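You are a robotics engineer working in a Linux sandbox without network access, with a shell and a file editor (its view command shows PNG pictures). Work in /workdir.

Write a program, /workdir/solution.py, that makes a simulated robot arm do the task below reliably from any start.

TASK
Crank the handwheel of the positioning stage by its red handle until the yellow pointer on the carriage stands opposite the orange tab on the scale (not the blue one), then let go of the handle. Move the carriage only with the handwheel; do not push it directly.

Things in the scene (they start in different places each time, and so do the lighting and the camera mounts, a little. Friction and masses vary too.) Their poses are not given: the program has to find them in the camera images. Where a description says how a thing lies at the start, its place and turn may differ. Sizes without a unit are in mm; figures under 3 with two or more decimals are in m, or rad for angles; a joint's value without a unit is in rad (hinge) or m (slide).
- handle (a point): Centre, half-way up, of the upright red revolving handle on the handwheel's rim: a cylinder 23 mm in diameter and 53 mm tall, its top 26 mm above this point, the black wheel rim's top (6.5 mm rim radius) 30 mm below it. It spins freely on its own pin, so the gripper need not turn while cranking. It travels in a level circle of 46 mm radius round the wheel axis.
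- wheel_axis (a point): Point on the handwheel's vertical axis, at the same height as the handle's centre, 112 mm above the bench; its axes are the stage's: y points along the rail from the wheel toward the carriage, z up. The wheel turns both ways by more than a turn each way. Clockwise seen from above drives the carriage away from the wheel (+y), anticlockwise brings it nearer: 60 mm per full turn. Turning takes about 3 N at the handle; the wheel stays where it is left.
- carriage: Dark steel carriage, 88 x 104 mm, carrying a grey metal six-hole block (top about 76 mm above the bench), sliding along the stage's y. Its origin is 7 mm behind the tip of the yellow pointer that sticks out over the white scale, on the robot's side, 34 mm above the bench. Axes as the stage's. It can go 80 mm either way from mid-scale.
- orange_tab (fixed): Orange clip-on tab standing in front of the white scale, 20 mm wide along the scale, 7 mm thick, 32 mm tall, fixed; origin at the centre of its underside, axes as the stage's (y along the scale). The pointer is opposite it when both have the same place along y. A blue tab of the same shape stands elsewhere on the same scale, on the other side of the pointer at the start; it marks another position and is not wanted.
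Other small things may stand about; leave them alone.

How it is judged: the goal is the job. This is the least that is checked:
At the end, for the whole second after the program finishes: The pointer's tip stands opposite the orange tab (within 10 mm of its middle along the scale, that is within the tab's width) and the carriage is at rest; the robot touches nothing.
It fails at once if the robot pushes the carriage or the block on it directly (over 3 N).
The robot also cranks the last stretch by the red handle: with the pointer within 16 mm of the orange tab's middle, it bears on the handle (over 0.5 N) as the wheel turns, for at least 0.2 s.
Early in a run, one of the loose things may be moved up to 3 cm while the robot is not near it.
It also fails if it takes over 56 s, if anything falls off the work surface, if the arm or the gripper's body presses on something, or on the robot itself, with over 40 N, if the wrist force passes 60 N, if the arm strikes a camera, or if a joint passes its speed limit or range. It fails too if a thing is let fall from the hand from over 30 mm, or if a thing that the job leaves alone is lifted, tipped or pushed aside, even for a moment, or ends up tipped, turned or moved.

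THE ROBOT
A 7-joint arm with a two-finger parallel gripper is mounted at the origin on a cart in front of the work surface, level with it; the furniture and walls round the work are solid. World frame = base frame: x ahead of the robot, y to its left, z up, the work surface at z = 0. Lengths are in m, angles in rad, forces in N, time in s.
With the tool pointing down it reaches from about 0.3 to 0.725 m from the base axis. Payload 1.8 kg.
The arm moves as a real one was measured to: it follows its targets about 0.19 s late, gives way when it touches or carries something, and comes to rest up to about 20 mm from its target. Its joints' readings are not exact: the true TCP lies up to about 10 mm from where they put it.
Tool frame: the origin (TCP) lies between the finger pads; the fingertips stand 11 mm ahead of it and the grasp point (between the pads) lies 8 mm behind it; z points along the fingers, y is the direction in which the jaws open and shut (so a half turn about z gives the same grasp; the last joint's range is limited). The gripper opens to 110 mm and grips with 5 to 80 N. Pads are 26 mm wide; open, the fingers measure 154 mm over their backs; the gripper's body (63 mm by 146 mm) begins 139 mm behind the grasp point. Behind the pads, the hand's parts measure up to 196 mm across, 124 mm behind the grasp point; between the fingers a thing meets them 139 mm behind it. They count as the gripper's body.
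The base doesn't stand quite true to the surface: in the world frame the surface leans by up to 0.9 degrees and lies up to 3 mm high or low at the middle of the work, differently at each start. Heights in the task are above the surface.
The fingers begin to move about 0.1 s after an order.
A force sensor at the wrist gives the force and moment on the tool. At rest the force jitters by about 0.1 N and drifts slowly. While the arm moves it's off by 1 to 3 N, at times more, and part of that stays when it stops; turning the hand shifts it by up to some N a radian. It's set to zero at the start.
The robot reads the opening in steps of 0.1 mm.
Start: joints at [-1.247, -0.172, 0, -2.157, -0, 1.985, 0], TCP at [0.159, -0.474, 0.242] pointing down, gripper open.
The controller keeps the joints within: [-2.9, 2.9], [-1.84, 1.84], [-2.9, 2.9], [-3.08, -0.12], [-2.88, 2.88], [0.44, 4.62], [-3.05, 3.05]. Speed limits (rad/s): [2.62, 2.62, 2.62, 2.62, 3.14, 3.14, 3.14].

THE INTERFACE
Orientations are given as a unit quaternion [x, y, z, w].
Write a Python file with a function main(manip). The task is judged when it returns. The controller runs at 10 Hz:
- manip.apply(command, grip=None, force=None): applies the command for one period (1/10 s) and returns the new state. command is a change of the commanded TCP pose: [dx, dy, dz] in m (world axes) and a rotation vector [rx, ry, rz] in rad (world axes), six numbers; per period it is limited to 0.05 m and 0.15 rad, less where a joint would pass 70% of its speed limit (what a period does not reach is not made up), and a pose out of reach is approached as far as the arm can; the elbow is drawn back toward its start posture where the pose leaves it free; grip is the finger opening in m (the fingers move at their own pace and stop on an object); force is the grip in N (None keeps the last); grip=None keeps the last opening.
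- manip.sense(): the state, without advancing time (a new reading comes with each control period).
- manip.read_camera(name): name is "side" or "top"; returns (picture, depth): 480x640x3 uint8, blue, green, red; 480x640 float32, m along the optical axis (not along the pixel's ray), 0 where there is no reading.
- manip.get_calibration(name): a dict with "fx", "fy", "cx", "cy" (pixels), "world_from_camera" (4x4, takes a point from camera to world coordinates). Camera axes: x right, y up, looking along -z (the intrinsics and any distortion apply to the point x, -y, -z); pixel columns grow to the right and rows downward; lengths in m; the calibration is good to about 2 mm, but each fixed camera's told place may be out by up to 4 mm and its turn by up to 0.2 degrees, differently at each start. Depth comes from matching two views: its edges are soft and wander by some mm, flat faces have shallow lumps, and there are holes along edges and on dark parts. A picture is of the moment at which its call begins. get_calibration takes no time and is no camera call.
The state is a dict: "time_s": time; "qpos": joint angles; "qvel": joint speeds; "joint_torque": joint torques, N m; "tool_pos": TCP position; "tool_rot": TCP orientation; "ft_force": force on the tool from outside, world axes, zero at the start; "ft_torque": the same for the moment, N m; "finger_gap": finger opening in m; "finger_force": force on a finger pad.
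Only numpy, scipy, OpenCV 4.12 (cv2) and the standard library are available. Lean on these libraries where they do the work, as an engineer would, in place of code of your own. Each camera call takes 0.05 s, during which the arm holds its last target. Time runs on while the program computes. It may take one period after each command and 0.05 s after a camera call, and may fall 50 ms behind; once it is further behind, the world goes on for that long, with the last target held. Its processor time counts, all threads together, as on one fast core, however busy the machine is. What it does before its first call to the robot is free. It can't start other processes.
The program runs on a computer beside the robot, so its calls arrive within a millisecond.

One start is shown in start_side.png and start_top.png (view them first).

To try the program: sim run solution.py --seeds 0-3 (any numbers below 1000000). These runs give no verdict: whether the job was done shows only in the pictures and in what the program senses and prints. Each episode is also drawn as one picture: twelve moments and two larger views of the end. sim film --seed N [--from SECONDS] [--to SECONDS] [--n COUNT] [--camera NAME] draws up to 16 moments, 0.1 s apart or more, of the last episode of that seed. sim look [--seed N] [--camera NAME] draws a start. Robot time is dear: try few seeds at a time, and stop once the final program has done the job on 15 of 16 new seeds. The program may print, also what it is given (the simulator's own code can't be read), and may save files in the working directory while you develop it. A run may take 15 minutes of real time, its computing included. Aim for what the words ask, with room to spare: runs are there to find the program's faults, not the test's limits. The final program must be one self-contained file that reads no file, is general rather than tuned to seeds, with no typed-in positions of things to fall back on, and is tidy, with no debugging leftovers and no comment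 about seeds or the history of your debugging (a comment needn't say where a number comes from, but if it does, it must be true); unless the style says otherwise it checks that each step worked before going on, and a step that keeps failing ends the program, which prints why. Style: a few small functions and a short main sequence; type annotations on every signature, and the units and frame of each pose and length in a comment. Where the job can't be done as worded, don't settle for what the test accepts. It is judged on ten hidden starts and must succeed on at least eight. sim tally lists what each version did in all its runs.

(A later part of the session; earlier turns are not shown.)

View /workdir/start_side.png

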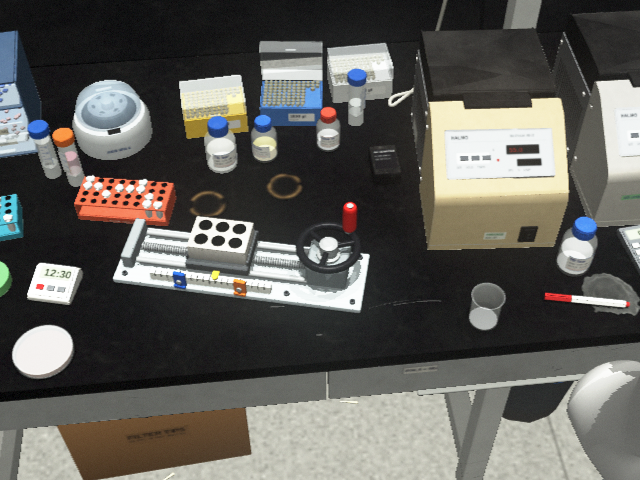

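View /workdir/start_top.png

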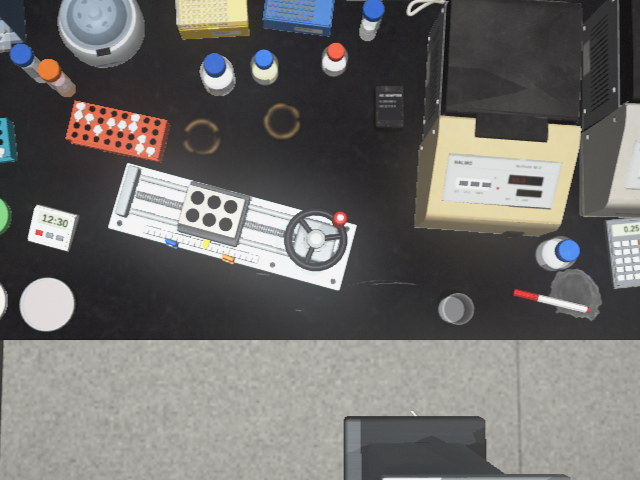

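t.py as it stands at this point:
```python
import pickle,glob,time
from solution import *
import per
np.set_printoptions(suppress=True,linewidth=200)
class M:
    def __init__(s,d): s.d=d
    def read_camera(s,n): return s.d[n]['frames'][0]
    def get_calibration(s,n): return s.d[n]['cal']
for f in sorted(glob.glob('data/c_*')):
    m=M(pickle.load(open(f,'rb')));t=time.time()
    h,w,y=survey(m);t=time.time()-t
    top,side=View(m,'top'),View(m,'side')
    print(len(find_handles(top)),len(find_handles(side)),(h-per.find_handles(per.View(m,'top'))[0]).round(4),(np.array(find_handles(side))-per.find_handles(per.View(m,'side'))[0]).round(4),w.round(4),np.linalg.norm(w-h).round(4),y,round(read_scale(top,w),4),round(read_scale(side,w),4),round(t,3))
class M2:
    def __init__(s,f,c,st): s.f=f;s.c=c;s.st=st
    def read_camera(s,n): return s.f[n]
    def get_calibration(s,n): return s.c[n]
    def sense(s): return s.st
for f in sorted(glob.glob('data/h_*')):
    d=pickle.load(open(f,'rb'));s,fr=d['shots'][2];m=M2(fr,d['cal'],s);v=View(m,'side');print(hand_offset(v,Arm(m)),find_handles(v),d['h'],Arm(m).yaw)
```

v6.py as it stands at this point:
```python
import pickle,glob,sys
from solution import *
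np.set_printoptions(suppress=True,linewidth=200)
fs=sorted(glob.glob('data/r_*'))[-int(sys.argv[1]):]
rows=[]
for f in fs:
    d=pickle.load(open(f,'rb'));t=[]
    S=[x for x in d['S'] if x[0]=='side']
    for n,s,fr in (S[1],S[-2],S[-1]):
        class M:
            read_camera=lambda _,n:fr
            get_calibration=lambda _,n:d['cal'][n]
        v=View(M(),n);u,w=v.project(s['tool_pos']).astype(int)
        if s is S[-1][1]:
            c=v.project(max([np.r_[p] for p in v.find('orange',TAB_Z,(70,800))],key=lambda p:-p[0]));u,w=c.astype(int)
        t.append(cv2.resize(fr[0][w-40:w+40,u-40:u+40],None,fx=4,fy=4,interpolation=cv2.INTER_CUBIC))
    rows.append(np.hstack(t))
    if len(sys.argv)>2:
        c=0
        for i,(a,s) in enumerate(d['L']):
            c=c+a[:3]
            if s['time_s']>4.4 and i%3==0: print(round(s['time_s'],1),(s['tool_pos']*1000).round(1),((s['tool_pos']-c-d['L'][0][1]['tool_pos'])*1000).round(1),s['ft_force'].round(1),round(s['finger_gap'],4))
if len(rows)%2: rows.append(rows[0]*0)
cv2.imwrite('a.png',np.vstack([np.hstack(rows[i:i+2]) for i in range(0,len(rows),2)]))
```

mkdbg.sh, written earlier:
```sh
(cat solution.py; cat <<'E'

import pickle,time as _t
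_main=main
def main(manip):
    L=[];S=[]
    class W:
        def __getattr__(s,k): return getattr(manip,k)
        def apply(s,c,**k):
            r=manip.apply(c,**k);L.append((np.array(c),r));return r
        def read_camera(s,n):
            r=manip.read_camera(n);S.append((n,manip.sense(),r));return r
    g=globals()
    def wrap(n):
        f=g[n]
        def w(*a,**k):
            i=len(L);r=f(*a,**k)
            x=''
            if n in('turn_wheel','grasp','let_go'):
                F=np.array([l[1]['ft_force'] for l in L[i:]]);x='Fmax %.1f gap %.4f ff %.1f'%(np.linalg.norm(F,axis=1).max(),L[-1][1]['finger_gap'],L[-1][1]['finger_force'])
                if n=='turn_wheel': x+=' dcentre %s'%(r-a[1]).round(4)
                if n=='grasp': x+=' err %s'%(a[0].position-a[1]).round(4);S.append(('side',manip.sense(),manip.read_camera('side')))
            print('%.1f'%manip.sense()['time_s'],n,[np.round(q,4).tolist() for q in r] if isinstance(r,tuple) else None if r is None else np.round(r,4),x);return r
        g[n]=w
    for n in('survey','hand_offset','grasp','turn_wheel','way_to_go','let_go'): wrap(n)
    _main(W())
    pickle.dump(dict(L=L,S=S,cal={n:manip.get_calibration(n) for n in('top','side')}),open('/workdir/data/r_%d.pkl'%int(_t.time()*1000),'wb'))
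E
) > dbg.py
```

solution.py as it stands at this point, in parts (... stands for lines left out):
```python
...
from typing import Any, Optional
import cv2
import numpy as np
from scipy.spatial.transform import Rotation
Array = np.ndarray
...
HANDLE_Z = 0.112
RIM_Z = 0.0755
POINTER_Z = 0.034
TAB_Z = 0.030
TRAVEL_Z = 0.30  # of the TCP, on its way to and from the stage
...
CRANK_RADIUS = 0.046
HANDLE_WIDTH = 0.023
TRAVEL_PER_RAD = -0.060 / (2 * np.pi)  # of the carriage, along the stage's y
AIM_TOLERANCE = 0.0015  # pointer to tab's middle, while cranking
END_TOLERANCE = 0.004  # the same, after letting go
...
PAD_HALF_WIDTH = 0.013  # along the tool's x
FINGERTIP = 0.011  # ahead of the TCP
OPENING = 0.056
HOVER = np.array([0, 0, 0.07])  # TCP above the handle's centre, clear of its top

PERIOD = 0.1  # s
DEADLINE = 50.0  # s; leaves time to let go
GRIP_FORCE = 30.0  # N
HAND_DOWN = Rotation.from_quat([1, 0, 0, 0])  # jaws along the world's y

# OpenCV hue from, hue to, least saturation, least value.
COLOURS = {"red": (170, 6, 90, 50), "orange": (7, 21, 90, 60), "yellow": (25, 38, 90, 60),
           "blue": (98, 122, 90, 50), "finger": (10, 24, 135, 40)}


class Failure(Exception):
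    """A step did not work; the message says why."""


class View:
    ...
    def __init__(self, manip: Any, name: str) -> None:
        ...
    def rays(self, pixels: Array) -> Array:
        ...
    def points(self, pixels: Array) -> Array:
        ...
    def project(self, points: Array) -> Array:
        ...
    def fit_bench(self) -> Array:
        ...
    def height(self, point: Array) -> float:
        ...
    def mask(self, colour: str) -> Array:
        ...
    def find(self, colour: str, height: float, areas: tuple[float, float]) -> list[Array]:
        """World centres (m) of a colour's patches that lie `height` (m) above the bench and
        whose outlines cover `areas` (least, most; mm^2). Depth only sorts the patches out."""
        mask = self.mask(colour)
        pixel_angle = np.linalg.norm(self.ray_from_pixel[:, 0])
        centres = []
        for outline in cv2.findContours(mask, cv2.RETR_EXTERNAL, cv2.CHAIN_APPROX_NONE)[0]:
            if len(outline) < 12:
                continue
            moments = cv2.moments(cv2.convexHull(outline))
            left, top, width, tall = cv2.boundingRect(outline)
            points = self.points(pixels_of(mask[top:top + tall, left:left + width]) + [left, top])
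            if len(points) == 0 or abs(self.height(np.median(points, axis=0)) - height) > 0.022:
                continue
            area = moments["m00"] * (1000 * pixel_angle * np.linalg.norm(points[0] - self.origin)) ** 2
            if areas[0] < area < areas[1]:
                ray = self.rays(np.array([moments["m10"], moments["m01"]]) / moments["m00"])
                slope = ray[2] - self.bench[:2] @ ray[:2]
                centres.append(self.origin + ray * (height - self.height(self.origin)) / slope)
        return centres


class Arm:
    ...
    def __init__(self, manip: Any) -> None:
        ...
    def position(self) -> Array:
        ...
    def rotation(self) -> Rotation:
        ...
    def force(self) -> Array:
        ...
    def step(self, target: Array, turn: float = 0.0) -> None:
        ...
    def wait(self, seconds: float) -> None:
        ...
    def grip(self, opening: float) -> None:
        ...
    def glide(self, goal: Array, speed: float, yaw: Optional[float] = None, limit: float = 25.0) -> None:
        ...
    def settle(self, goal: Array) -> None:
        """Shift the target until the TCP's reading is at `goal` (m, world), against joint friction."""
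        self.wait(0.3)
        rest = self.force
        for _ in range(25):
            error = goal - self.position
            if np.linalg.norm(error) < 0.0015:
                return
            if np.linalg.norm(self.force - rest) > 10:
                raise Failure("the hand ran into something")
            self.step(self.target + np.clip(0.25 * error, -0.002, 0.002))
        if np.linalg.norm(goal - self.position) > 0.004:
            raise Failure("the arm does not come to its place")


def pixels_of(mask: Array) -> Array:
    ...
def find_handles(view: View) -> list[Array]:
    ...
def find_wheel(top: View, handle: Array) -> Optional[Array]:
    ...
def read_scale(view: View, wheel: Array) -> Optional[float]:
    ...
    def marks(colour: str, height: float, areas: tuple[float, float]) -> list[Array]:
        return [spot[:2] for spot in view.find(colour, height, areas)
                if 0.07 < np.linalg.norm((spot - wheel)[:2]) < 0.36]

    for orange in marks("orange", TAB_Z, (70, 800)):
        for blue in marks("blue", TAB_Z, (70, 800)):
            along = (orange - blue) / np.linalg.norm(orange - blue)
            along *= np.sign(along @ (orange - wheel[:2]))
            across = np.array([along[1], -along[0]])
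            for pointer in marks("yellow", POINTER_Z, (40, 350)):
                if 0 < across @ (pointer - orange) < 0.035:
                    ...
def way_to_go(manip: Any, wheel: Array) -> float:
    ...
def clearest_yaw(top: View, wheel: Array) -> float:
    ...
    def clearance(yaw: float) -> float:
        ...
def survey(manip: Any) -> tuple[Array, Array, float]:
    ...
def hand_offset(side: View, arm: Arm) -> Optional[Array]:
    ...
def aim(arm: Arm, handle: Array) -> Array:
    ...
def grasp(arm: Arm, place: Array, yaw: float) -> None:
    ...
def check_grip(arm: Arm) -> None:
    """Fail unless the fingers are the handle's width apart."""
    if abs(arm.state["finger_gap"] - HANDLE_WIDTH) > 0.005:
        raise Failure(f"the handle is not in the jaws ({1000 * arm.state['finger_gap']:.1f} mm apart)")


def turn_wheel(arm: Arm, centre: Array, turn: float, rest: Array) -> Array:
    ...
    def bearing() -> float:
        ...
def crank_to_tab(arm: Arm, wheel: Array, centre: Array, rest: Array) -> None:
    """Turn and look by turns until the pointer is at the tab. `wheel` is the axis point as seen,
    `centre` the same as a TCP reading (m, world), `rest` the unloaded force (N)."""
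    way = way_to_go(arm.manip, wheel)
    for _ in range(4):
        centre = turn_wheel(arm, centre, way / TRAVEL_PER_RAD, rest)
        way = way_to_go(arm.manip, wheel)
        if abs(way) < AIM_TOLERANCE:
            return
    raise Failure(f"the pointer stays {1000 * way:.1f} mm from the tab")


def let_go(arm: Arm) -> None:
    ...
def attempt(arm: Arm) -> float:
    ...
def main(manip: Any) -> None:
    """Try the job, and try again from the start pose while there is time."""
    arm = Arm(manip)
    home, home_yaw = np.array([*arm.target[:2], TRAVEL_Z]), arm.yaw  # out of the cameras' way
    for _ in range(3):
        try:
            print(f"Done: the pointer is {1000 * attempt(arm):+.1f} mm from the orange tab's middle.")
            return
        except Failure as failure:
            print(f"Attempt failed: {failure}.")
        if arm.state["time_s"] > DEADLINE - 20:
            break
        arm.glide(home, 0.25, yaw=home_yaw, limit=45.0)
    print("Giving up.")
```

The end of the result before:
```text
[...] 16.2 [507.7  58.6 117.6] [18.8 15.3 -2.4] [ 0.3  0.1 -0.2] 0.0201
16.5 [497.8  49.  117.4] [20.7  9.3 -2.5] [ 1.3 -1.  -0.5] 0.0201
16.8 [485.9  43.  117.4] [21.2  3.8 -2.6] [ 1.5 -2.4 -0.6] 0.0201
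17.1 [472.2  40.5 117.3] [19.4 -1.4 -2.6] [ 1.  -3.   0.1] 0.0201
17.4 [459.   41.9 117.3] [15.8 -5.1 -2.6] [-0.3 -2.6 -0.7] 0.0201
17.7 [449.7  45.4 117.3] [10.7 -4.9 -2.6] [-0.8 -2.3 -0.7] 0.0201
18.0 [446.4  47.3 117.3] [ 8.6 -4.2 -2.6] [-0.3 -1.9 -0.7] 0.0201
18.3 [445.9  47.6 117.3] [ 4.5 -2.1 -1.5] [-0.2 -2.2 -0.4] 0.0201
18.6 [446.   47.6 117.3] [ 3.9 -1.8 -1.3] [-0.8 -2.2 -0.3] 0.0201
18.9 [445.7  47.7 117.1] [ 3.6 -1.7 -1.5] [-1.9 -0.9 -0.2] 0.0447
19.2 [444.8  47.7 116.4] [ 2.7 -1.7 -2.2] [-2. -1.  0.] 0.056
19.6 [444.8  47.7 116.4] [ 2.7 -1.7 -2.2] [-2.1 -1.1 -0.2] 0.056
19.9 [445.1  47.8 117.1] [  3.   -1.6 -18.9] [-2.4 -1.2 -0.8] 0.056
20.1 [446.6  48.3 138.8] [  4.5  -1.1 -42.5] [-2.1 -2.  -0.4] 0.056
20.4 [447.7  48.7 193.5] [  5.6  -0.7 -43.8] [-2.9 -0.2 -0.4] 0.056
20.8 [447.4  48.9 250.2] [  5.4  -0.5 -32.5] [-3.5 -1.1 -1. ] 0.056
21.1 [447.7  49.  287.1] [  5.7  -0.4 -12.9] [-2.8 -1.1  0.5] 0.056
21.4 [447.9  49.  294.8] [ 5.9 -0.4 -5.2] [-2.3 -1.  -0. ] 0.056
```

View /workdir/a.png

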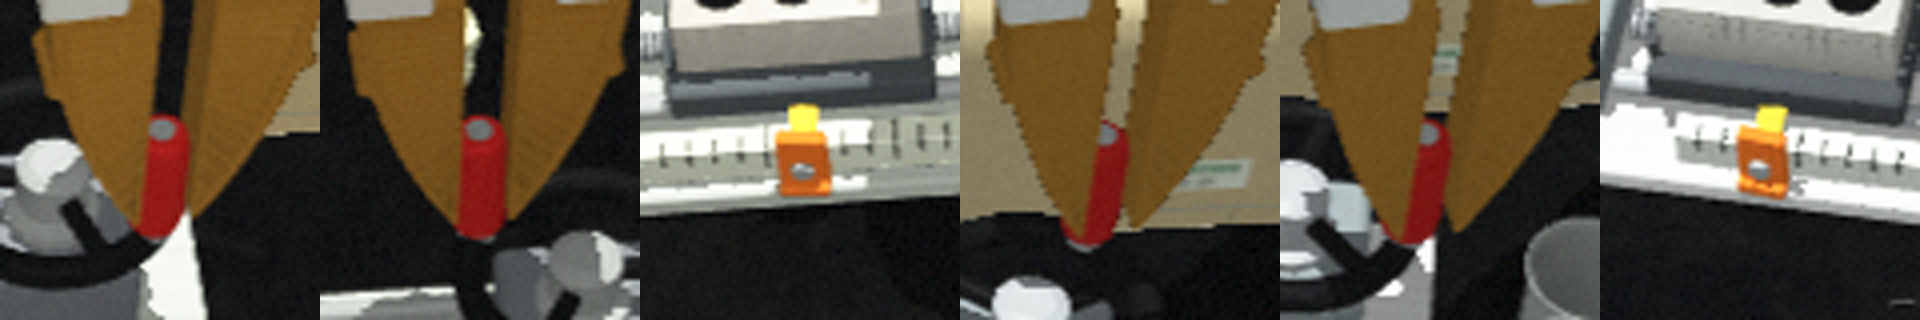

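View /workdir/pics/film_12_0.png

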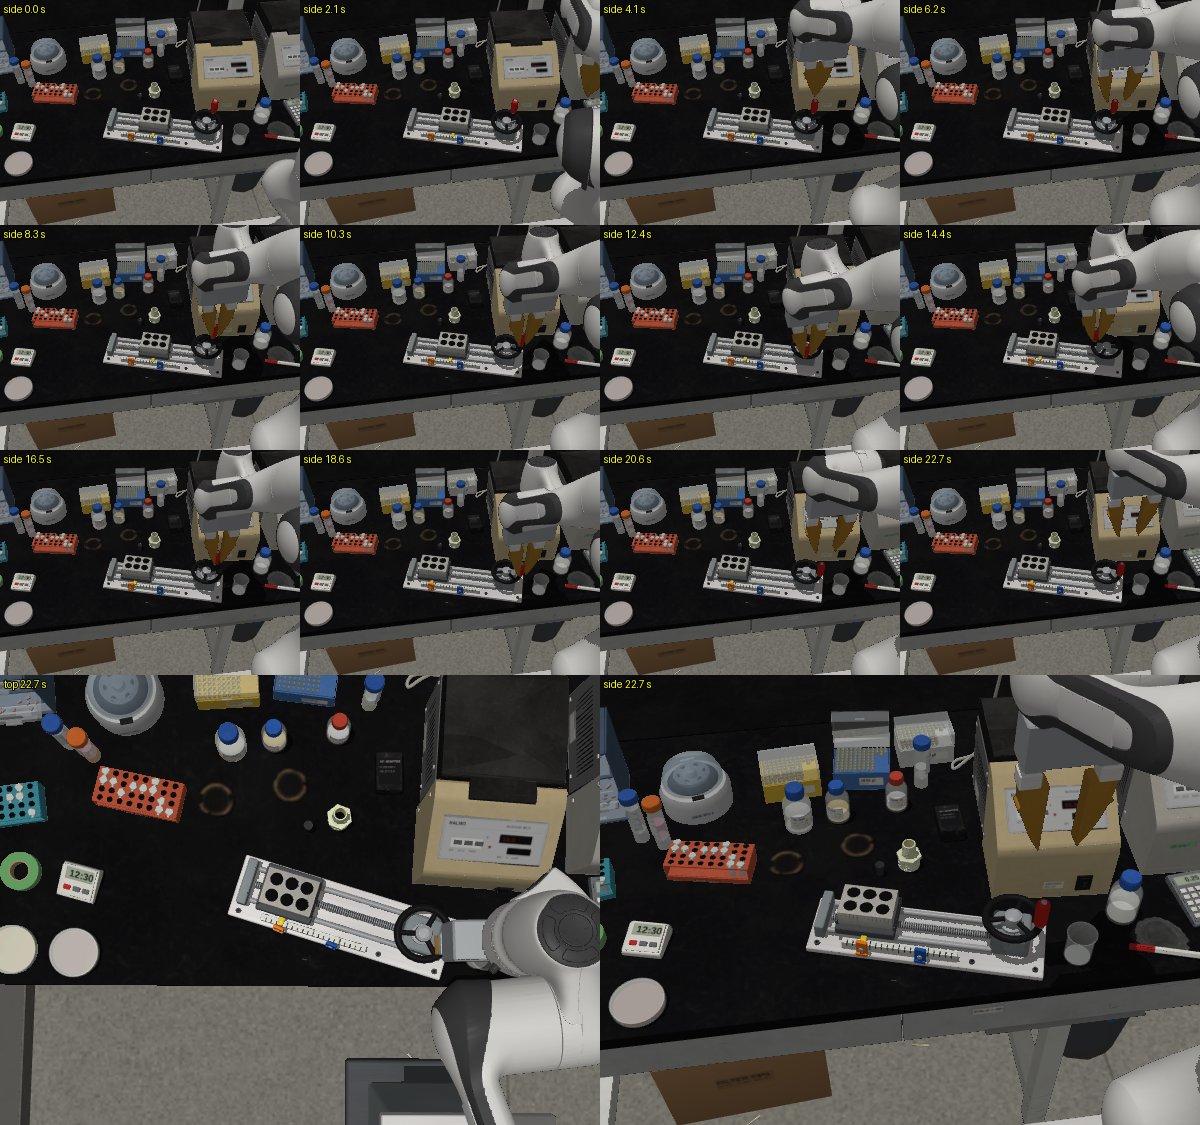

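```bash
cd /workdir; python3 - <<'E'
s=open('solution.py').read()
def rep(a,b):
    global s
    assert s.count(a)==1,a
    s=s.replace(a,b)
rep('''whose outlines cover `areas` (least, most; mm^2). Depth only sorts the patches out."""''','''whose outlines cover `areas` (least, most; mm^2), largest first."""''')
rep('''        centres = []
        for outline in cv2.findContours(mask, cv2.RETR_EXTERNAL, cv2.CHAIN_APPROX_NONE)[0]:
''','''        outlines, _ = cv2.findContours(mask, cv2.RETR_EXTERNAL, cv2.CHAIN_APPROX_NONE)
        centres = []
        for outline in sorted(outlines, key=cv2.contourArea, reverse=True):
''')
rep('"yellow": (25,','"yellow": (26,')
rep('if 0 < across @','if 0.005 < across @')
rep('''handle's width apart."""
    if abs(arm.state["finger_gap"] - HANDLE_WIDTH) > 0.005:''','''handle's width apart, less what the pads give."""
    if not HANDLE_WIDTH - 0.007 < arm.state["finger_gap"] < HANDLE_WIDTH + 0.003:''')
rep('''    for _ in range(3):
        try:
''','''    for retry in range(3):
        try:
            if retry:
                arm.glide(home, 0.25, yaw=home_yaw)
''')
rep('''            break
        arm.glide(home, 0.25, yaw=home_yaw, limit=45.0)
''','''            break
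''')
rep('''arm.yaw  # out of the cameras' way''','''arm.yaw  # m, world, and rad; out of view''')
rep('Turn and look by turns until','Crank and read the scale until')
open('solution.py','w').write(s)
E
python3 t.py | cut -c1-150; sh mkdbg.sh; sim run dbg.py --seeds 100-104 | grep -v drawn; python3 v6.py 5
```

View /workdir/a.png

```text
1 1 [ 0.0004 -0.0001 -0.    ] [[-0.0017  0.0012  0.    ]] [0.4783 0.0913 0.1145] 0.046 0.0 0.0741 0.0732 0.024
1 1 [0.     0.0005 0.    ] [[ 0.0002 -0.0006 -0.    ]] [0.5089 0.2073 0.1163] 0.046 0.0 0.0289 0.0287 0.019
1 1 [ 0.0003 -0.0005  0.    ] [[ 0.0014 -0.0002  0.    ]] [0.4677 0.2455 0.1039] 0.0472 0.0 0.0358 0.0357 0.015
1 1 [0.0001 0.0001 0.    ] [[ 0.0006 -0.0005 -0.    ]] [0.4818 0.2364 0.1111] 0.0462 0.0 0.0502 0.05 0.016
1 1 [-0.0001 -0.0001  0.    ] [[-0.0004 -0.0003  0.    ]] [0.5034 0.2548 0.1172] 0.0451 0.0 -0.0564 -0.058 0.015
1 1 [0.0002 0.0001 0.    ] [[ 0.0011 -0.0015 -0.    ]] [0.5186 0.225  0.1091] 0.0461 0.0 -0.0639 -0.0643 0.015
1 1 [-0.0004 -0.0006  0.    ] [[-0.0005 -0.0006  0.    ]] [0.4898 0.1326 0.1081] 0.046 -0.2617993877991494 0.0449 0.0442 0.016
1 1 [0.0004 0.0003 0.    ] [[ 0.0015 -0.      0.    ]] [0.5411 0.2222 0.1125] 0.0466 0.0 -0.042 -0.0431 0.016
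[-0.00013471  0.0013923  -0.00161061] [array([0.48209738, 0.16445282, 0.10928065])] [0.48031194 0.16881798 0.1128303 ] 0.015101446098099923
[-0.00095331  0.00722005 -0.00777224] [array([0.50360594, 0.06446935, 0.10895468])] [0.50890325 0.06196868 0.11188121] 0.014927661558110521
seed 100: ran (23.3 s)
  peaks (forces smoothed over 0.04 s; joint_speed as a share of its limit): {'wrist_N': 5.85, 'joint_speed': 0.24}
  printed:
    0.1 survey [[0.4561, 0.2601, 0.1108], [0.4771, 0.3011, 0.1108], 0.0] 
    5.3 hand_offset [ 0.0009  0.004  -0.0071] 
    11.8 grasp None Fmax 2.5 gap 0.0201 ff 30.0 err [ 0.0011 -0.0007 -0.    ]
    11.9 way_to_go -0.0499 
    19.3 turn_wheel [0.478  0.3025 0.1153] Fmax 6.0 gap 0.0201 ff 30.0 dcentre [-0.0002 -0.0003  0.0016]
    19.4 way_to_go 0.0002 
    21.9 let_go None Fmax 3.3 gap 0.0560 ff 0.0
    22.0 way_to_go 0.0004 
    Done: the pointer is +0.4 mm from the orange tab's middle.
seed 101: ran (21.1 s)
  peaks (forces smoothed over 0.04 s; joint_speed as a share of its limit): {'wrist_N': 6.17, 'joint_speed': 0.22}
  printed:
    0.1 survey [[0.5051, 0.2526, 0.1079], [0.4671, 0.2786, 0.1079], 0.0] 
    5.4 hand_offset [ 0.0023  0.0023 -0.0026] 
    9.2 grasp None Fmax 5.1 gap 0.0201 ff 30.0 err [-0.0004 -0.0005  0.0005]
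    9.2 way_to_go 0.0516 
    17.0 turn_wheel [0.4637 0.2736 0.1143] Fmax 7.7 gap 0.0201 ff 30.0 dcentre [-0.0013  0.0001  0.0017]
    17.1 way_to_go 0.0002 
    19.8 let_go None Fmax 4.0 gap 0.0560 ff 0.0
    19.8 way_to_go 0.0002 
    Done: the pointer is +0.2 mm from the orange tab's middle.
seed 102: ran (20.0 s)
  peaks (forces smoothed over 0.04 s; joint_speed as a share of its limit): {'wrist_N': 5.37, 'joint_speed': 0.23}
  printed:
    0.1 survey [[0.4681, 0.1855, 0.1153], [0.4821, 0.2295, 0.1153], 0.0] 
    5.0 hand_offset [ 0.0004 -0.0011 -0.0056] 
    9.2 grasp None Fmax 1.4 gap 0.0201 ff 30.0 err [ 0.0015 -0.0001 -0.0002]
    9.2 way_to_go 0.0406 
    15.9 turn_wheel [0.4802 0.2222 0.1136] Fmax 5.7 gap 0.0201 ff 30.0 dcentre [-0.0001 -0.0003  0.0024]
    15.9 way_to_go -0.0002 
    18.6 let_go None Fmax 4.9 gap 0.0560 ff 0.0
    18.7 way_to_go 0.0001 
    Done: the pointer is +0.1 mm from the orange tab's middle.
seed 103: ran (23.3 s)
  peaks (forces smoothed over 0.04 s; joint_speed as a share of its limit): {'wrist_N': 5.98, 'joint_speed': 0.22}
  printed:
    0.1 survey [[0.5, 0.235, 0.1112], [0.543, 0.252, 0.1112], 0.0] 
    5.3 hand_offset [-0.0029  0.0108 -0.0038] 
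    9.3 grasp None Fmax 4.0 gap 0.0201 ff 30.0 err [-0.0001 -0.0003  0.001 ]
    9.4 way_to_go -0.0721 
    19.3 turn_wheel [0.5406 0.2387 0.1158] Fmax 6.5 gap 0.0201 ff 30.0 dcentre [-0.0015  0.      0.0026]
    19.4 way_to_go -0.0005 
    21.9 let_go None Fmax 3.0 gap 0.0560 ff 0.0
    22.0 way_to_go -0.0004 
    Done: the pointer is -0.4 mm from the orange tab's middle.
seed 104: ran (20.4 s)
  peaks (forces smoothed over 0.04 s; joint_speed as a share of its limit): {'wrist_N': 6.06, 'joint_speed': 0.23}
  printed:
    0.1 survey [[0.4484, 0.1565, 0.1045], [0.4874, 0.1795, 0.1045], 0.0] 
    4.9 hand_offset [-0.0077  0.0057  0.0008] 
    8.9 grasp None Fmax 3.0 gap 0.0201 ff 30.0 err [ 0.0012 -0.0002 -0.0006]
    9.0 way_to_go -0.05 
    16.3 turn_wheel [0.4912 0.1749 0.1134] Fmax 6.2 gap 0.0201 ff 30.0 dcentre [-0.0002 -0.0004  0.0017]
    16.4 way_to_go 0.0003 
    19.1 let_go None Fmax 3.0 gap 0.0560 ff 0.0
    19.1 way_to_go 0.0003 
    Done: the pointer is +0.3 mm from the orange tab's middle.
5 run
```

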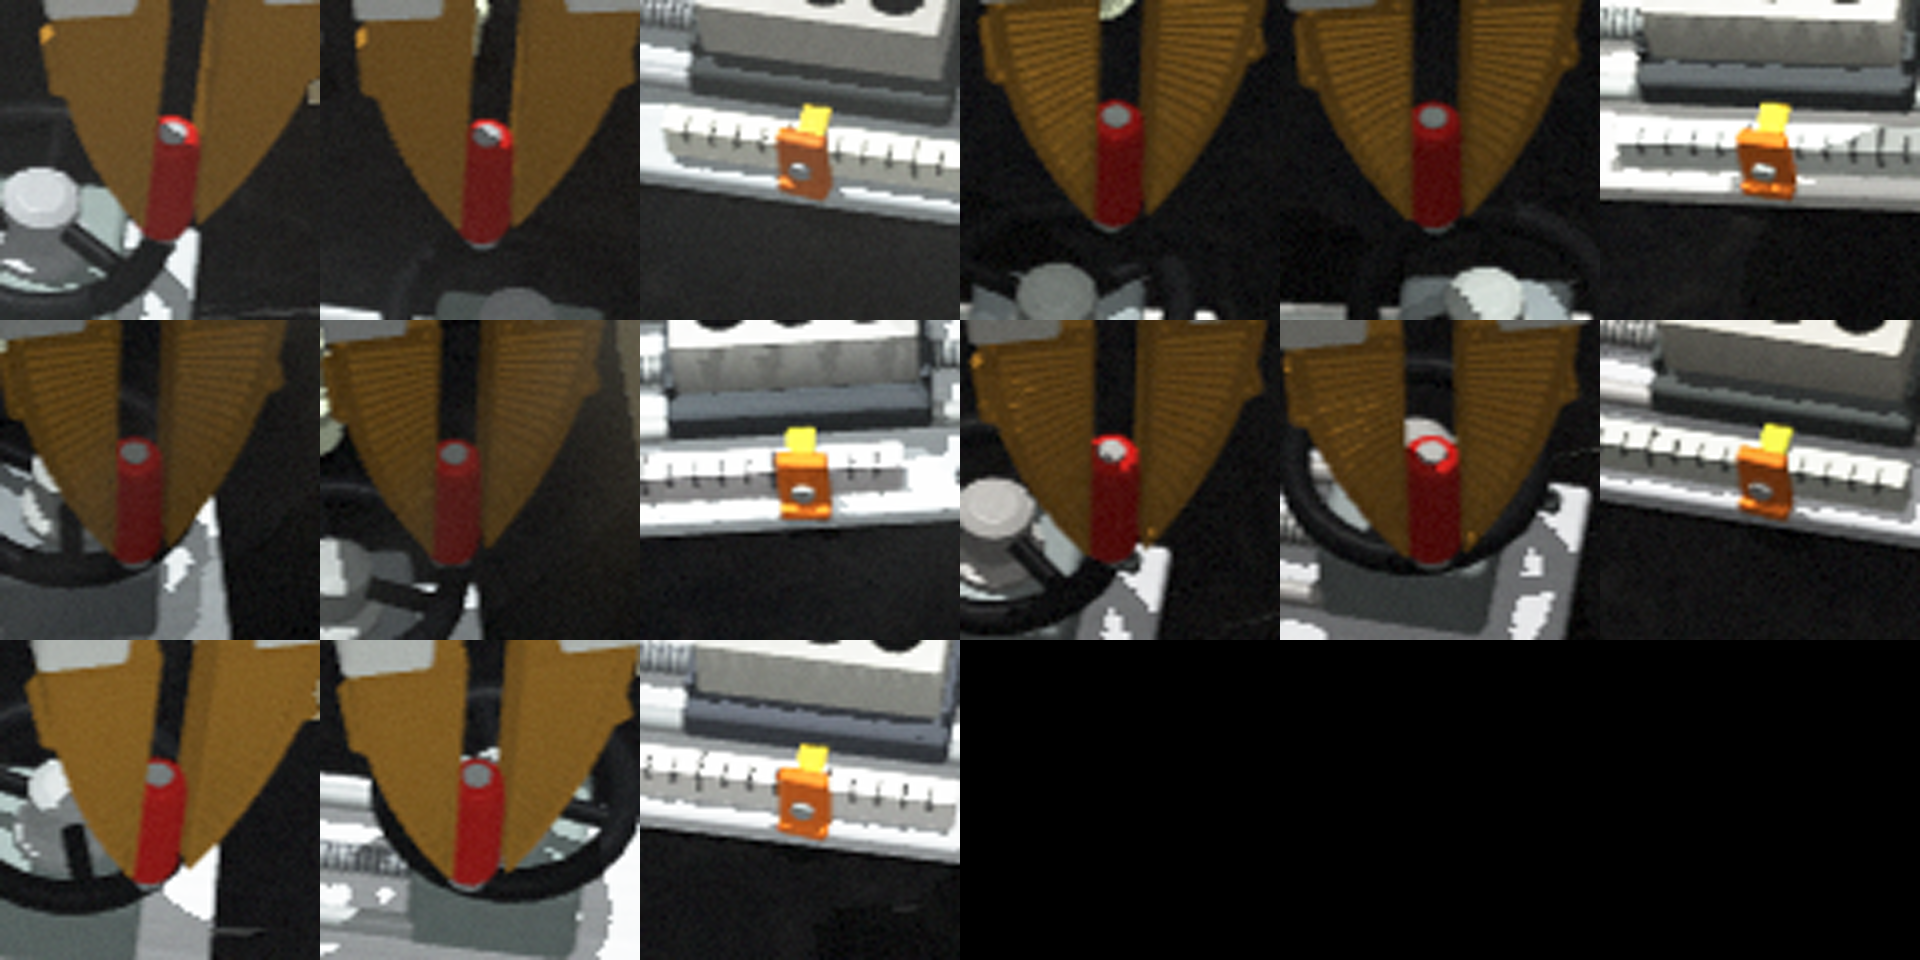

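```bash
cd /workdir; cat > v7.py <<'E'
import pickle,glob,sys
import solution
from solution import *
np.set_printoptions(suppress=True,linewidth=200)
for f in sorted(glob.glob('data/r_*')):
    d=pickle.load(open(f,'rb'));n,s,fr=d['S'][1]
    class M:
        read_camera=lambda _,n:fr
        get_calibration=lambda _,n:d['cal'][n]
        sense=lambda _:s
    v=View(M(),n);a=Arm(M());u,w=v.project(a.position+[-.013,0,.03]).astype(int)
    h=v.hsv[w-8:w+8,u-5:u+5].reshape(-1,3);print(np.percentile(h,[2,50,98],axis=0).T.round().tolist(),end=' ')
    hp=v.project(find_handles(v)[0]).astype(int);print('red',v.hsv[hp[1],hp[0]],end=' ')
    for th in(135,115,100,85):
        COLOURS['finger']=(10,24,th,40);o=hand_offset(v,a);print(None if o is None else (o*1000).round(1),end='')
    print()
    if abs(d['L'][-1][1]['time_s']-22)<.2 and abs(s['tool_pos'][1]-.26)<.012:
        c=0
        for i,(a,s) in enumerate(d['L']):
            c=c+a[:3]
            if 5<s['time_s']<11.5 and i%2==0: print('   ',round(s['time_s'],1),(s['tool_pos']*1000).round(1),((s['tool_pos']-c-d['L'][0][1]['tool_pos'])*1000).round(1),s['ft_force'].round(1))
E
python3 v7.py
```

```text
[[17.0, 18.0, 19.0], [185.0, 192.0, 200.0], [107.0, 120.0, 127.0]] red [  1 215 145] [ 1.6  0.9 -6. ][ 1.6  1.  -6. ][ 1.6  0.9 -6. ][ 1.6  0.9 -6. ]
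[[17.0, 18.0, 20.0], [178.0, 187.0, 198.0], [100.0, 106.0, 111.0]] red [  0 217 122] [-1.1  7.5 -7.6][-1.1  7.8 -7.8][-1.1  7.8 -7.7][-1.1  7.6 -9.9]
[[17.0, 18.0, 19.0], [164.0, 172.0, 181.0], [92.0, 97.0, 101.0]] red [  0 190  98] [ 0.4 -1.1 -5.7][ 0.4 -1.2 -6. ][ 0.4 -1.1 -6.1][ 0.4 -1.1 -6.1]
[[17.0, 18.0, 20.0], [181.0, 193.0, 207.0], [73.0, 87.0, 102.0]] red [  1 236  80] [ 2.2  2.4 -2.5][ 2.2  2.4 -2.5][ 2.2  2.4 -2.5][ 2.2  2.4 -4.1]
[[17.0, 18.0, 20.0], [174.0, 191.0, 205.0], [69.0, 75.0, 86.0]] red [  1 172  83] [-3.  10.9 -3.8][-3.  10.8 -3.8][-3.  10.8 -3.7][-3.  10.8 -3.7]
[[17.0, 18.0, 19.0], [181.0, 196.0, 220.0], [65.0, 74.0, 85.0]] red [  1 210  74] [ 0.9  4.  -7.2][ 0.9  4.  -8.5][ 0.9  4.  -8.5][ 0.9  4.  -8.5]
    5.2 [453.  261.9 179.8] [-3.2  1.8 -1. ] [0.7 0.8 0.4]
    5.4 [453.1 262.  180. ] [-3.1  1.9 -0.8] [0.5 0.7 0.2]
    5.6 [453.3 262.  180.1] [-2.8  0.6  7.9] [0.5 0.4 0.3]
    5.8 [453.6 262.8 175.3] [-2.4  0.2 11.6] [0.5 0.5 0.8]
    6.0 [452.5 263.8 166.1] [-3.6  1.2  2.4] [0.7 0.9 0. ]
    6.2 [452.7 263.8 164.2] [-4.3  1.6  0.7] [0.8 0.9 0.5]
    6.4 [453.4 263.2 164.3] [-5.1  1.6  1. ] [0.5 0.9 0.3]
    6.6 [454.4 262.  164.4] [-5.3  0.6  1.4] [0.6 0.8 0.3]
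    6.8 [455.1 261.5 164.2] [-5.4 -0.3  1.5] [0.5 0.8 0.2]
    7.0 [455.3 261.7 163.5] [-5.4 -0.4  1.7] [0.8 0.9 0.4]
    7.2 [455.7 262.1 162.4] [-5.  -0.   6.2] [0.6 0.7 0.2]
    7.4 [457.2 262.9 158.3] [-3.5  0.8 11.9] [ 0.2  1.  -0.1]
    7.6 [458.1 263.3 148.4] [-2.6  1.2 13.9] [1.1 0.6 0.3]
    7.8 [458.  263.2 135.7] [-2.7  1.1 12.4] [0.6 0.6 0.6]
    8.0 [457.9 263.2 124.2] [-2.8  1.1  8.8] [0.8 1.1 0.2]
    8.2 [457.8 263.2 116.3] [-2.9  1.1  3.8] [ 0.7  0.5 -0.2]
    8.4 [457.9 263.2 113.5] [-2.8  1.1  1. ] [0.8 0.7 0.1]
    8.6 [458.1 263.3 113.5] [-2.1  1.3  0.9] [0.7 0.7 0.1]
    8.8 [458.1 263.3 113.5] [-1.1  1.7  0.8] [ 0.7  0.7 -0. ]
    9.0 [457.7 263.2 113.1] [-0.5  1.9  0.3] [0.8 0.6 0.2]
    9.2 [457.1 263.  112.6] [-0.3  2.  -0.7] [0.7 0.7 0.2]
    9.4 [456.8 262.9 112.3] [-0.1  2.1 -1.6] [0.8 0.8 0.2]
    9.6 [456.8 262.9 112.3] [ 0.3  2.2 -2.3] [0.8 0.7 0.2]
    9.8 [456.8 262.8 112.2] [ 0.7  2.3 -3.1] [0.7 0.9 0.2]
    10.0 [456.8 262.9 112.2] [ 1.1  2.5 -3.8] [0.8 0.7 0.2]
    10.2 [456.8 262.9 112.2] [ 1.5  2.7 -4.5] [0.5 0.9 0.2]
    10.4 [456.8 262.9 112.2] [ 1.9  2.8 -5.3] [0.6 0.9 0.1]
    10.6 [456.8 262.9 112.3] [ 2.3  3.  -6. ] [0.6 0.7 0.3]
    10.8 [457.1 263.  112.9] [ 2.9  3.3 -6. ] [0.6 0.7 0.1]
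    11.0 [457.3 263.2 113.7] [ 3.2  3.4 -5.2] [0.6 0.9 0.2]
    11.2 [457.2 261.9 113.7] [ 3.   2.1 -5.2] [ 1.8  1.1 -0.9]
    11.4 [457.2 261.8 113.7] [ 3.   2.1 -5.2] [ 1.6  1.  -1.2]
[[18.0, 19.0, 19.0], [179.0, 187.0, 197.0], [109.0, 116.0, 121.0]] red [  0 210 130] [-7.7  5.7  0.7][-7.7  5.7  0.6][-7.7  5.5  0.7][-7.7  5.3 -0.3]
```

```bash
cd /workdir; sed -i 's/"red": (170, 6, 90, 50)/"red": (170, 6, 90, 40)/; s/(10, 24, 135, 40)/(10, 24, 125, 35)/; s/np.linalg.norm(error) < 0.0015/np.linalg.norm(error) < 0.002/' solution.py; python3 t.py | cut -c1-130; sim run solution.py --seeds 200-207
```

```text
1 1 [ 0.0004 -0.0001 -0.    ] [[-0.0019  0.0012  0.    ]] [0.4783 0.0913 0.1145] 0.046 0.0 0.0741 0.0732 0.024
1 1 [-0.      0.0005  0.    ] [[ 0.0002 -0.0007 -0.    ]] [0.5088 0.2063 0.1163] 0.0453 0.0 0.0289 0.0287 0.02
1 1 [ 0.0003 -0.0005  0.    ] [[ 0.0014 -0.0003  0.    ]] [0.4677 0.2455 0.1039] 0.0472 0.0 0.0358 0.0357 0.015
1 1 [0.0001 0.     0.    ] [[ 0.0008 -0.0006 -0.    ]] [0.4818 0.2363 0.1111] 0.0462 0.0 0.0502 0.05 0.015
1 1 [-0.0001 -0.0001  0.    ] [[-0.0006 -0.0003  0.    ]] [0.5034 0.2548 0.1172] 0.0451 0.0 -0.0564 -0.058 0.016
1 1 [0.0001 0.0002 0.    ] [[ 0.001  -0.0015 -0.    ]] [0.5186 0.2251 0.1091] 0.0461 0.0 -0.0639 -0.0643 0.015
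1 1 [-0.0005 -0.0005  0.    ] [[-0.0005 -0.0006  0.    ]] [0.4897 0.1327 0.1081] 0.046 -0.2617993877991494 0.0449 0.0442 0.018
1 1 [0.0003 0.0002 0.    ] [[ 0.0015 -0.      0.    ]] [0.542  0.2221 0.1125] 0.0472 0.0 -0.042 -0.0431 0.017
[-0.00016191  0.00146449 -0.00333391] [array([0.48216838, 0.16434945, 0.10928009])] [0.48031194 0.16881798 0.1128303 ] 0.015101446
[-0.00095979  0.00746616 -0.00799942] [array([0.50341052, 0.06481869, 0.10895879])] [0.50890325 0.06196868 0.11188121] 0.014927661
seed 200: ran (22.05 s)
  peaks (forces smoothed over 0.04 s; joint_speed as a share of its limit): {'wrist_N': 5.93, 'joint_speed': 0.29}
  printed:
    Done: the pointer is -0.3 mm from the orange tab's middle.
seed 201: ran (19.35 s)
  peaks (forces smoothed over 0.04 s; joint_speed as a share of its limit): {'wrist_N': 6.6, 'joint_speed': 0.24}
  printed:
    Done: the pointer is +0.0 mm from the orange tab's middle.
seed 202: ran (22.15 s)
  peaks (forces smoothed over 0.04 s; joint_speed as a share of its limit): {'wrist_N': 5.55, 'joint_speed': 0.22}
  printed:
    Done: the pointer is -0.1 mm from the orange tab's middle.
seed 203: ran (20.25 s)
  peaks (forces smoothed over 0.04 s; joint_speed as a share of its limit): {'wrist_N': 5.5, 'joint_speed': 0.24}
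  printed:
    Done: the pointer is -0.1 mm from the orange tab's middle.
seed 204: ran (22.15 s)
  peaks (forces smoothed over 0.04 s; joint_speed as a share of its limit): {'wrist_N': 5.8, 'joint_speed': 0.23}
  printed:
    Done: the pointer is +0.4 mm from the orange tab's middle.
seed 205: ran (22.95 s)
  peaks (forces smoothed over 0.04 s; joint_speed as a share of its limit): {'wrist_N': 6.36, 'joint_speed': 0.25}
  printed:
    Done: the pointer is +1.3 mm from the orange tab's middle.
seed 206: ran (43.2 s)
  peaks (forces smoothed over 0.04 s; joint_speed as a share of its limit): {'wrist_N': 4.56, 'joint_speed': 0.24}
  printed:
    Attempt failed: cannot see the pointer and the tabs.
    Attempt failed: cannot see the pointer and the tabs.
    Attempt failed: cannot see the pointer and the tabs.
    Giving up.
seed 207: ran (21.85 s)
  peaks (forces smoothed over 0.04 s; joint_speed as a share of its limit): {'wrist_N': 5.13, 'joint_speed': 0.22}
  printed:
    Done: the pointer is +0.9 mm from the orange tab's middle.
seed 200 drawn, picture: /workdir/pics/film_25_200.png
seed 201 drawn, picture: /workdir/pics/film_25_201.png
seed 202 drawn, picture: /workdir/pics/film_25_202.png
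seed 203 drawn, picture: /workdir/pics/film_25_203.png
seed 204 drawn, picture: /workdir/pics/film_25_204.png
seed 205 drawn, picture: /workdir/pics/film_25_205.png
seed 206 drawn, picture: /workdir/pics/film_25_206.png
seed 207 drawn, picture: /workdir/pics/film_25_207.png
8 run
```

View /workdir/pics/film_25_206.png

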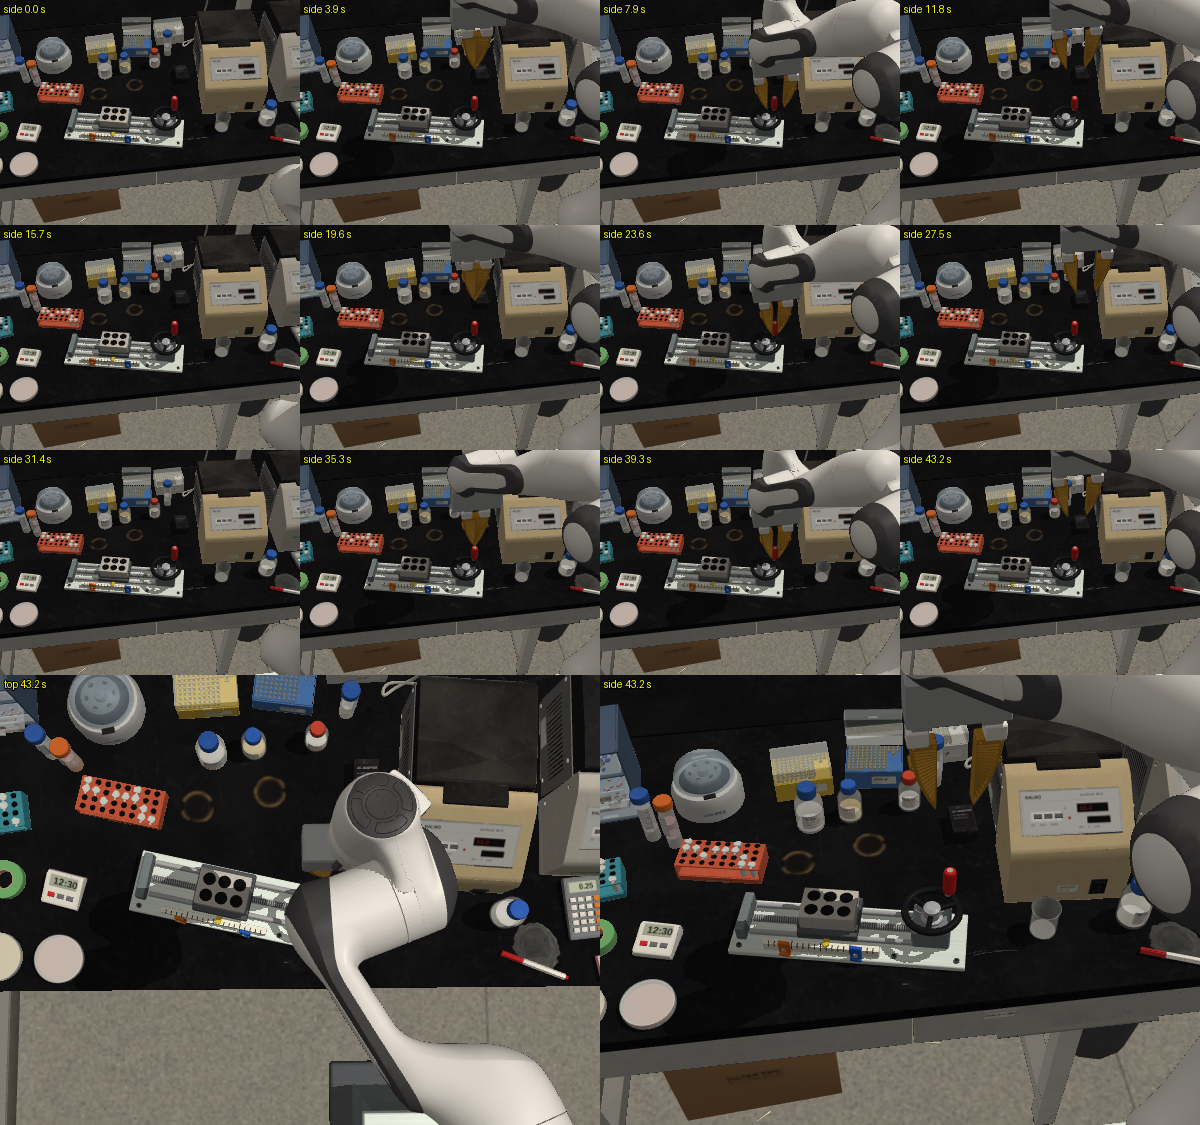

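```bash
cd /workdir; sh mkdbg.sh; sed -i 's/for retry in range(3)/for retry in range(1)/' dbg.py; sim run dbg.py --seeds 206 | grep -v drawn; cat > v8.py <<'E'
import pickle,glob,sys
from solution import *
np.set_printoptions(suppress=True,linewidth=200)
d=pickle.load(open(sorted(glob.glob('data/r_*'))[-1],'rb'));t=[]
for n,s,fr in [d['S'][0],d['S'][1],d['S'][3],d['S'][4]]:
    class M:
        read_camera=lambda _,n:fr
        get_calibration=lambda _,n:d['cal'][n]
    v=View(M(),n)
    if not t: ref={c:[p for p in v.find(c,.03,(40,800)) if p[0]<.6 and p[1]<.6][0] for c in('orange','yellow','blue')}
    for c in ref:
        u,w=v.project(ref[c]).round().astype(int)
        print(n,c,np.round(v.find(c,.03,(10,800)),3).tolist(),v.hsv[w,u-4:u+5].tolist())
    u,w=v.project(ref['yellow']).astype(int)
    im=fr[0][w-25:w+25,u-65:u+65];m=np.dstack([v.mask(c)[w-25:w+25,u-65:u+65]*255 for c in('blue','yellow','orange')])
    t.append(cv2.resize(np.hstack([im,m]),None,fx=6,fy=6,interpolation=0))
cv2.imwrite('a.png',np.vstack(t))
E
python3 v8.py
```

View /workdir/a.png

```text
seed 206: ran (13.45 s)
  peaks (forces smoothed over 0.04 s; joint_speed as a share of its limit): {'wrist_N': 4.57, 'joint_speed': 0.22}
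  printed:
    0.1 survey [[0.5519, 0.2083, 0.109], [0.5199, 0.2413, 0.109], 0.0] 
    5.3 hand_offset [-0.0054  0.0052  0.0054] 
    9.2 grasp None Fmax 4.7 gap 0.0201 ff 30.0 err [-0.0008 -0.0007  0.0001]
    12.2 let_go None Fmax 4.7 gap 0.0560 ff 0.0
    Attempt failed: cannot see the pointer and the tabs.
    Giving up.
1 run
top orange [[0.508, 0.495, 0.026], [0.517, -0.288, 0.028], [0.531, -0.287, 0.028], [0.546, -0.286, 0.028], [0.503, -0.288, 0.028], [0.488, -0.289, 0.028]] [[10, 148, 159], [10, 171, 201], [12, 181, 232], [13, 183, 241], [14, 183, 245], [14, 183, 246], [14, 182, 246], [14, 185, 245], [12, 181, 234]]
top yellow [[0.507, 0.424, 0.026]] [[23, 26, 195], [25, 76, 218], [27, 149, 242], [28, 185, 246], [28, 183, 246], [28, 186, 246], [28, 183, 246], [29, 152, 246], [28, 27, 247]]
top blue [[0.482, 0.375, 0.026]] [[112, 112, 132], [112, 128, 153], [111, 153, 195], [111, 160, 223], [110, 161, 234], [109, 160, 239], [109, 159, 240], [109, 159, 240], [109, 160, 240]]
side orange [[0.507, 0.496, 0.033]] [[12, 36, 122], [75, 9, 114], [72, 11, 120], [75, 4, 122], [70, 6, 118], [9, 103, 126], [9, 173, 136], [10, 173, 137], [10, 178, 132]]
side yellow [] [[30, 23, 198], [27, 57, 182], [25, 138, 165], [25, 167, 157], [25, 145, 144], [27, 103, 154], [30, 35, 188], [32, 23, 197], [30, 22, 197]]
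side blue [[0.479, 0.377, 0.033]] [[103, 19, 123], [75, 8, 121], [70, 13, 118], [90, 5, 159], [85, 11, 144], [112, 89, 121], [112, 157, 117], [111, 160, 123], [111, 160, 140]]
side orange [[0.506, 0.496, 0.033], [0.681, 0.556, 0.034], [0.776, 0.661, 0.035], [0.679, 0.541, 0.034], [0.678, 0.631, 0.034]] [[15, 36, 112], [68, 10, 106], [66, 12, 110], [75, 9, 113], [60, 5, 108], [8, 106, 116], [9, 171, 128], [10, 172, 129], [9, 182, 122]]
side yellow [] [[32, 24, 183], [26, 72, 164], [26, 153, 150], [25, 177, 143], [24, 159, 127], [26, 108, 142], [31, 41, 173], [33, 25, 184], [32, 24, 179]]
side blue [[0.479, 0.377, 0.033]] [[101, 32, 113], [50, 7, 106], [72, 12, 110], [80, 14, 108], [90, 2, 106], [112, 94, 106], [112, 157, 112], [113, 168, 106], [111, 174, 126]]
top orange [[0.508, 0.495, 0.026], [0.517, -0.288, 0.028], [0.531, -0.287, 0.028], [0.546, -0.286, 0.028], [0.503, -0.288, 0.028], [0.488, -0.289, 0.028]] [[10, 151, 118], [10, 164, 126], [11, 171, 140], [11, 173, 146], [11, 178, 150], [11, 180, 153], [11, 176, 154], [11, 175, 143], [10, 158, 118]]
top yellow [] [[24, 26, 138], [23, 65, 161], [24, 153, 153], [24, 178, 153], [25, 175, 153], [25, 178, 153], [25, 177, 153], [24, 154, 149], [24, 61, 154]]
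top blue [[0.482, 0.376, 0.026]] [[111, 123, 102], [112, 132, 106], [111, 143, 118], [111, 151, 128], [111, 151, 135], [110, 151, 137], [110, 150, 138], [111, 151, 137], [111, 150, 136]]
```

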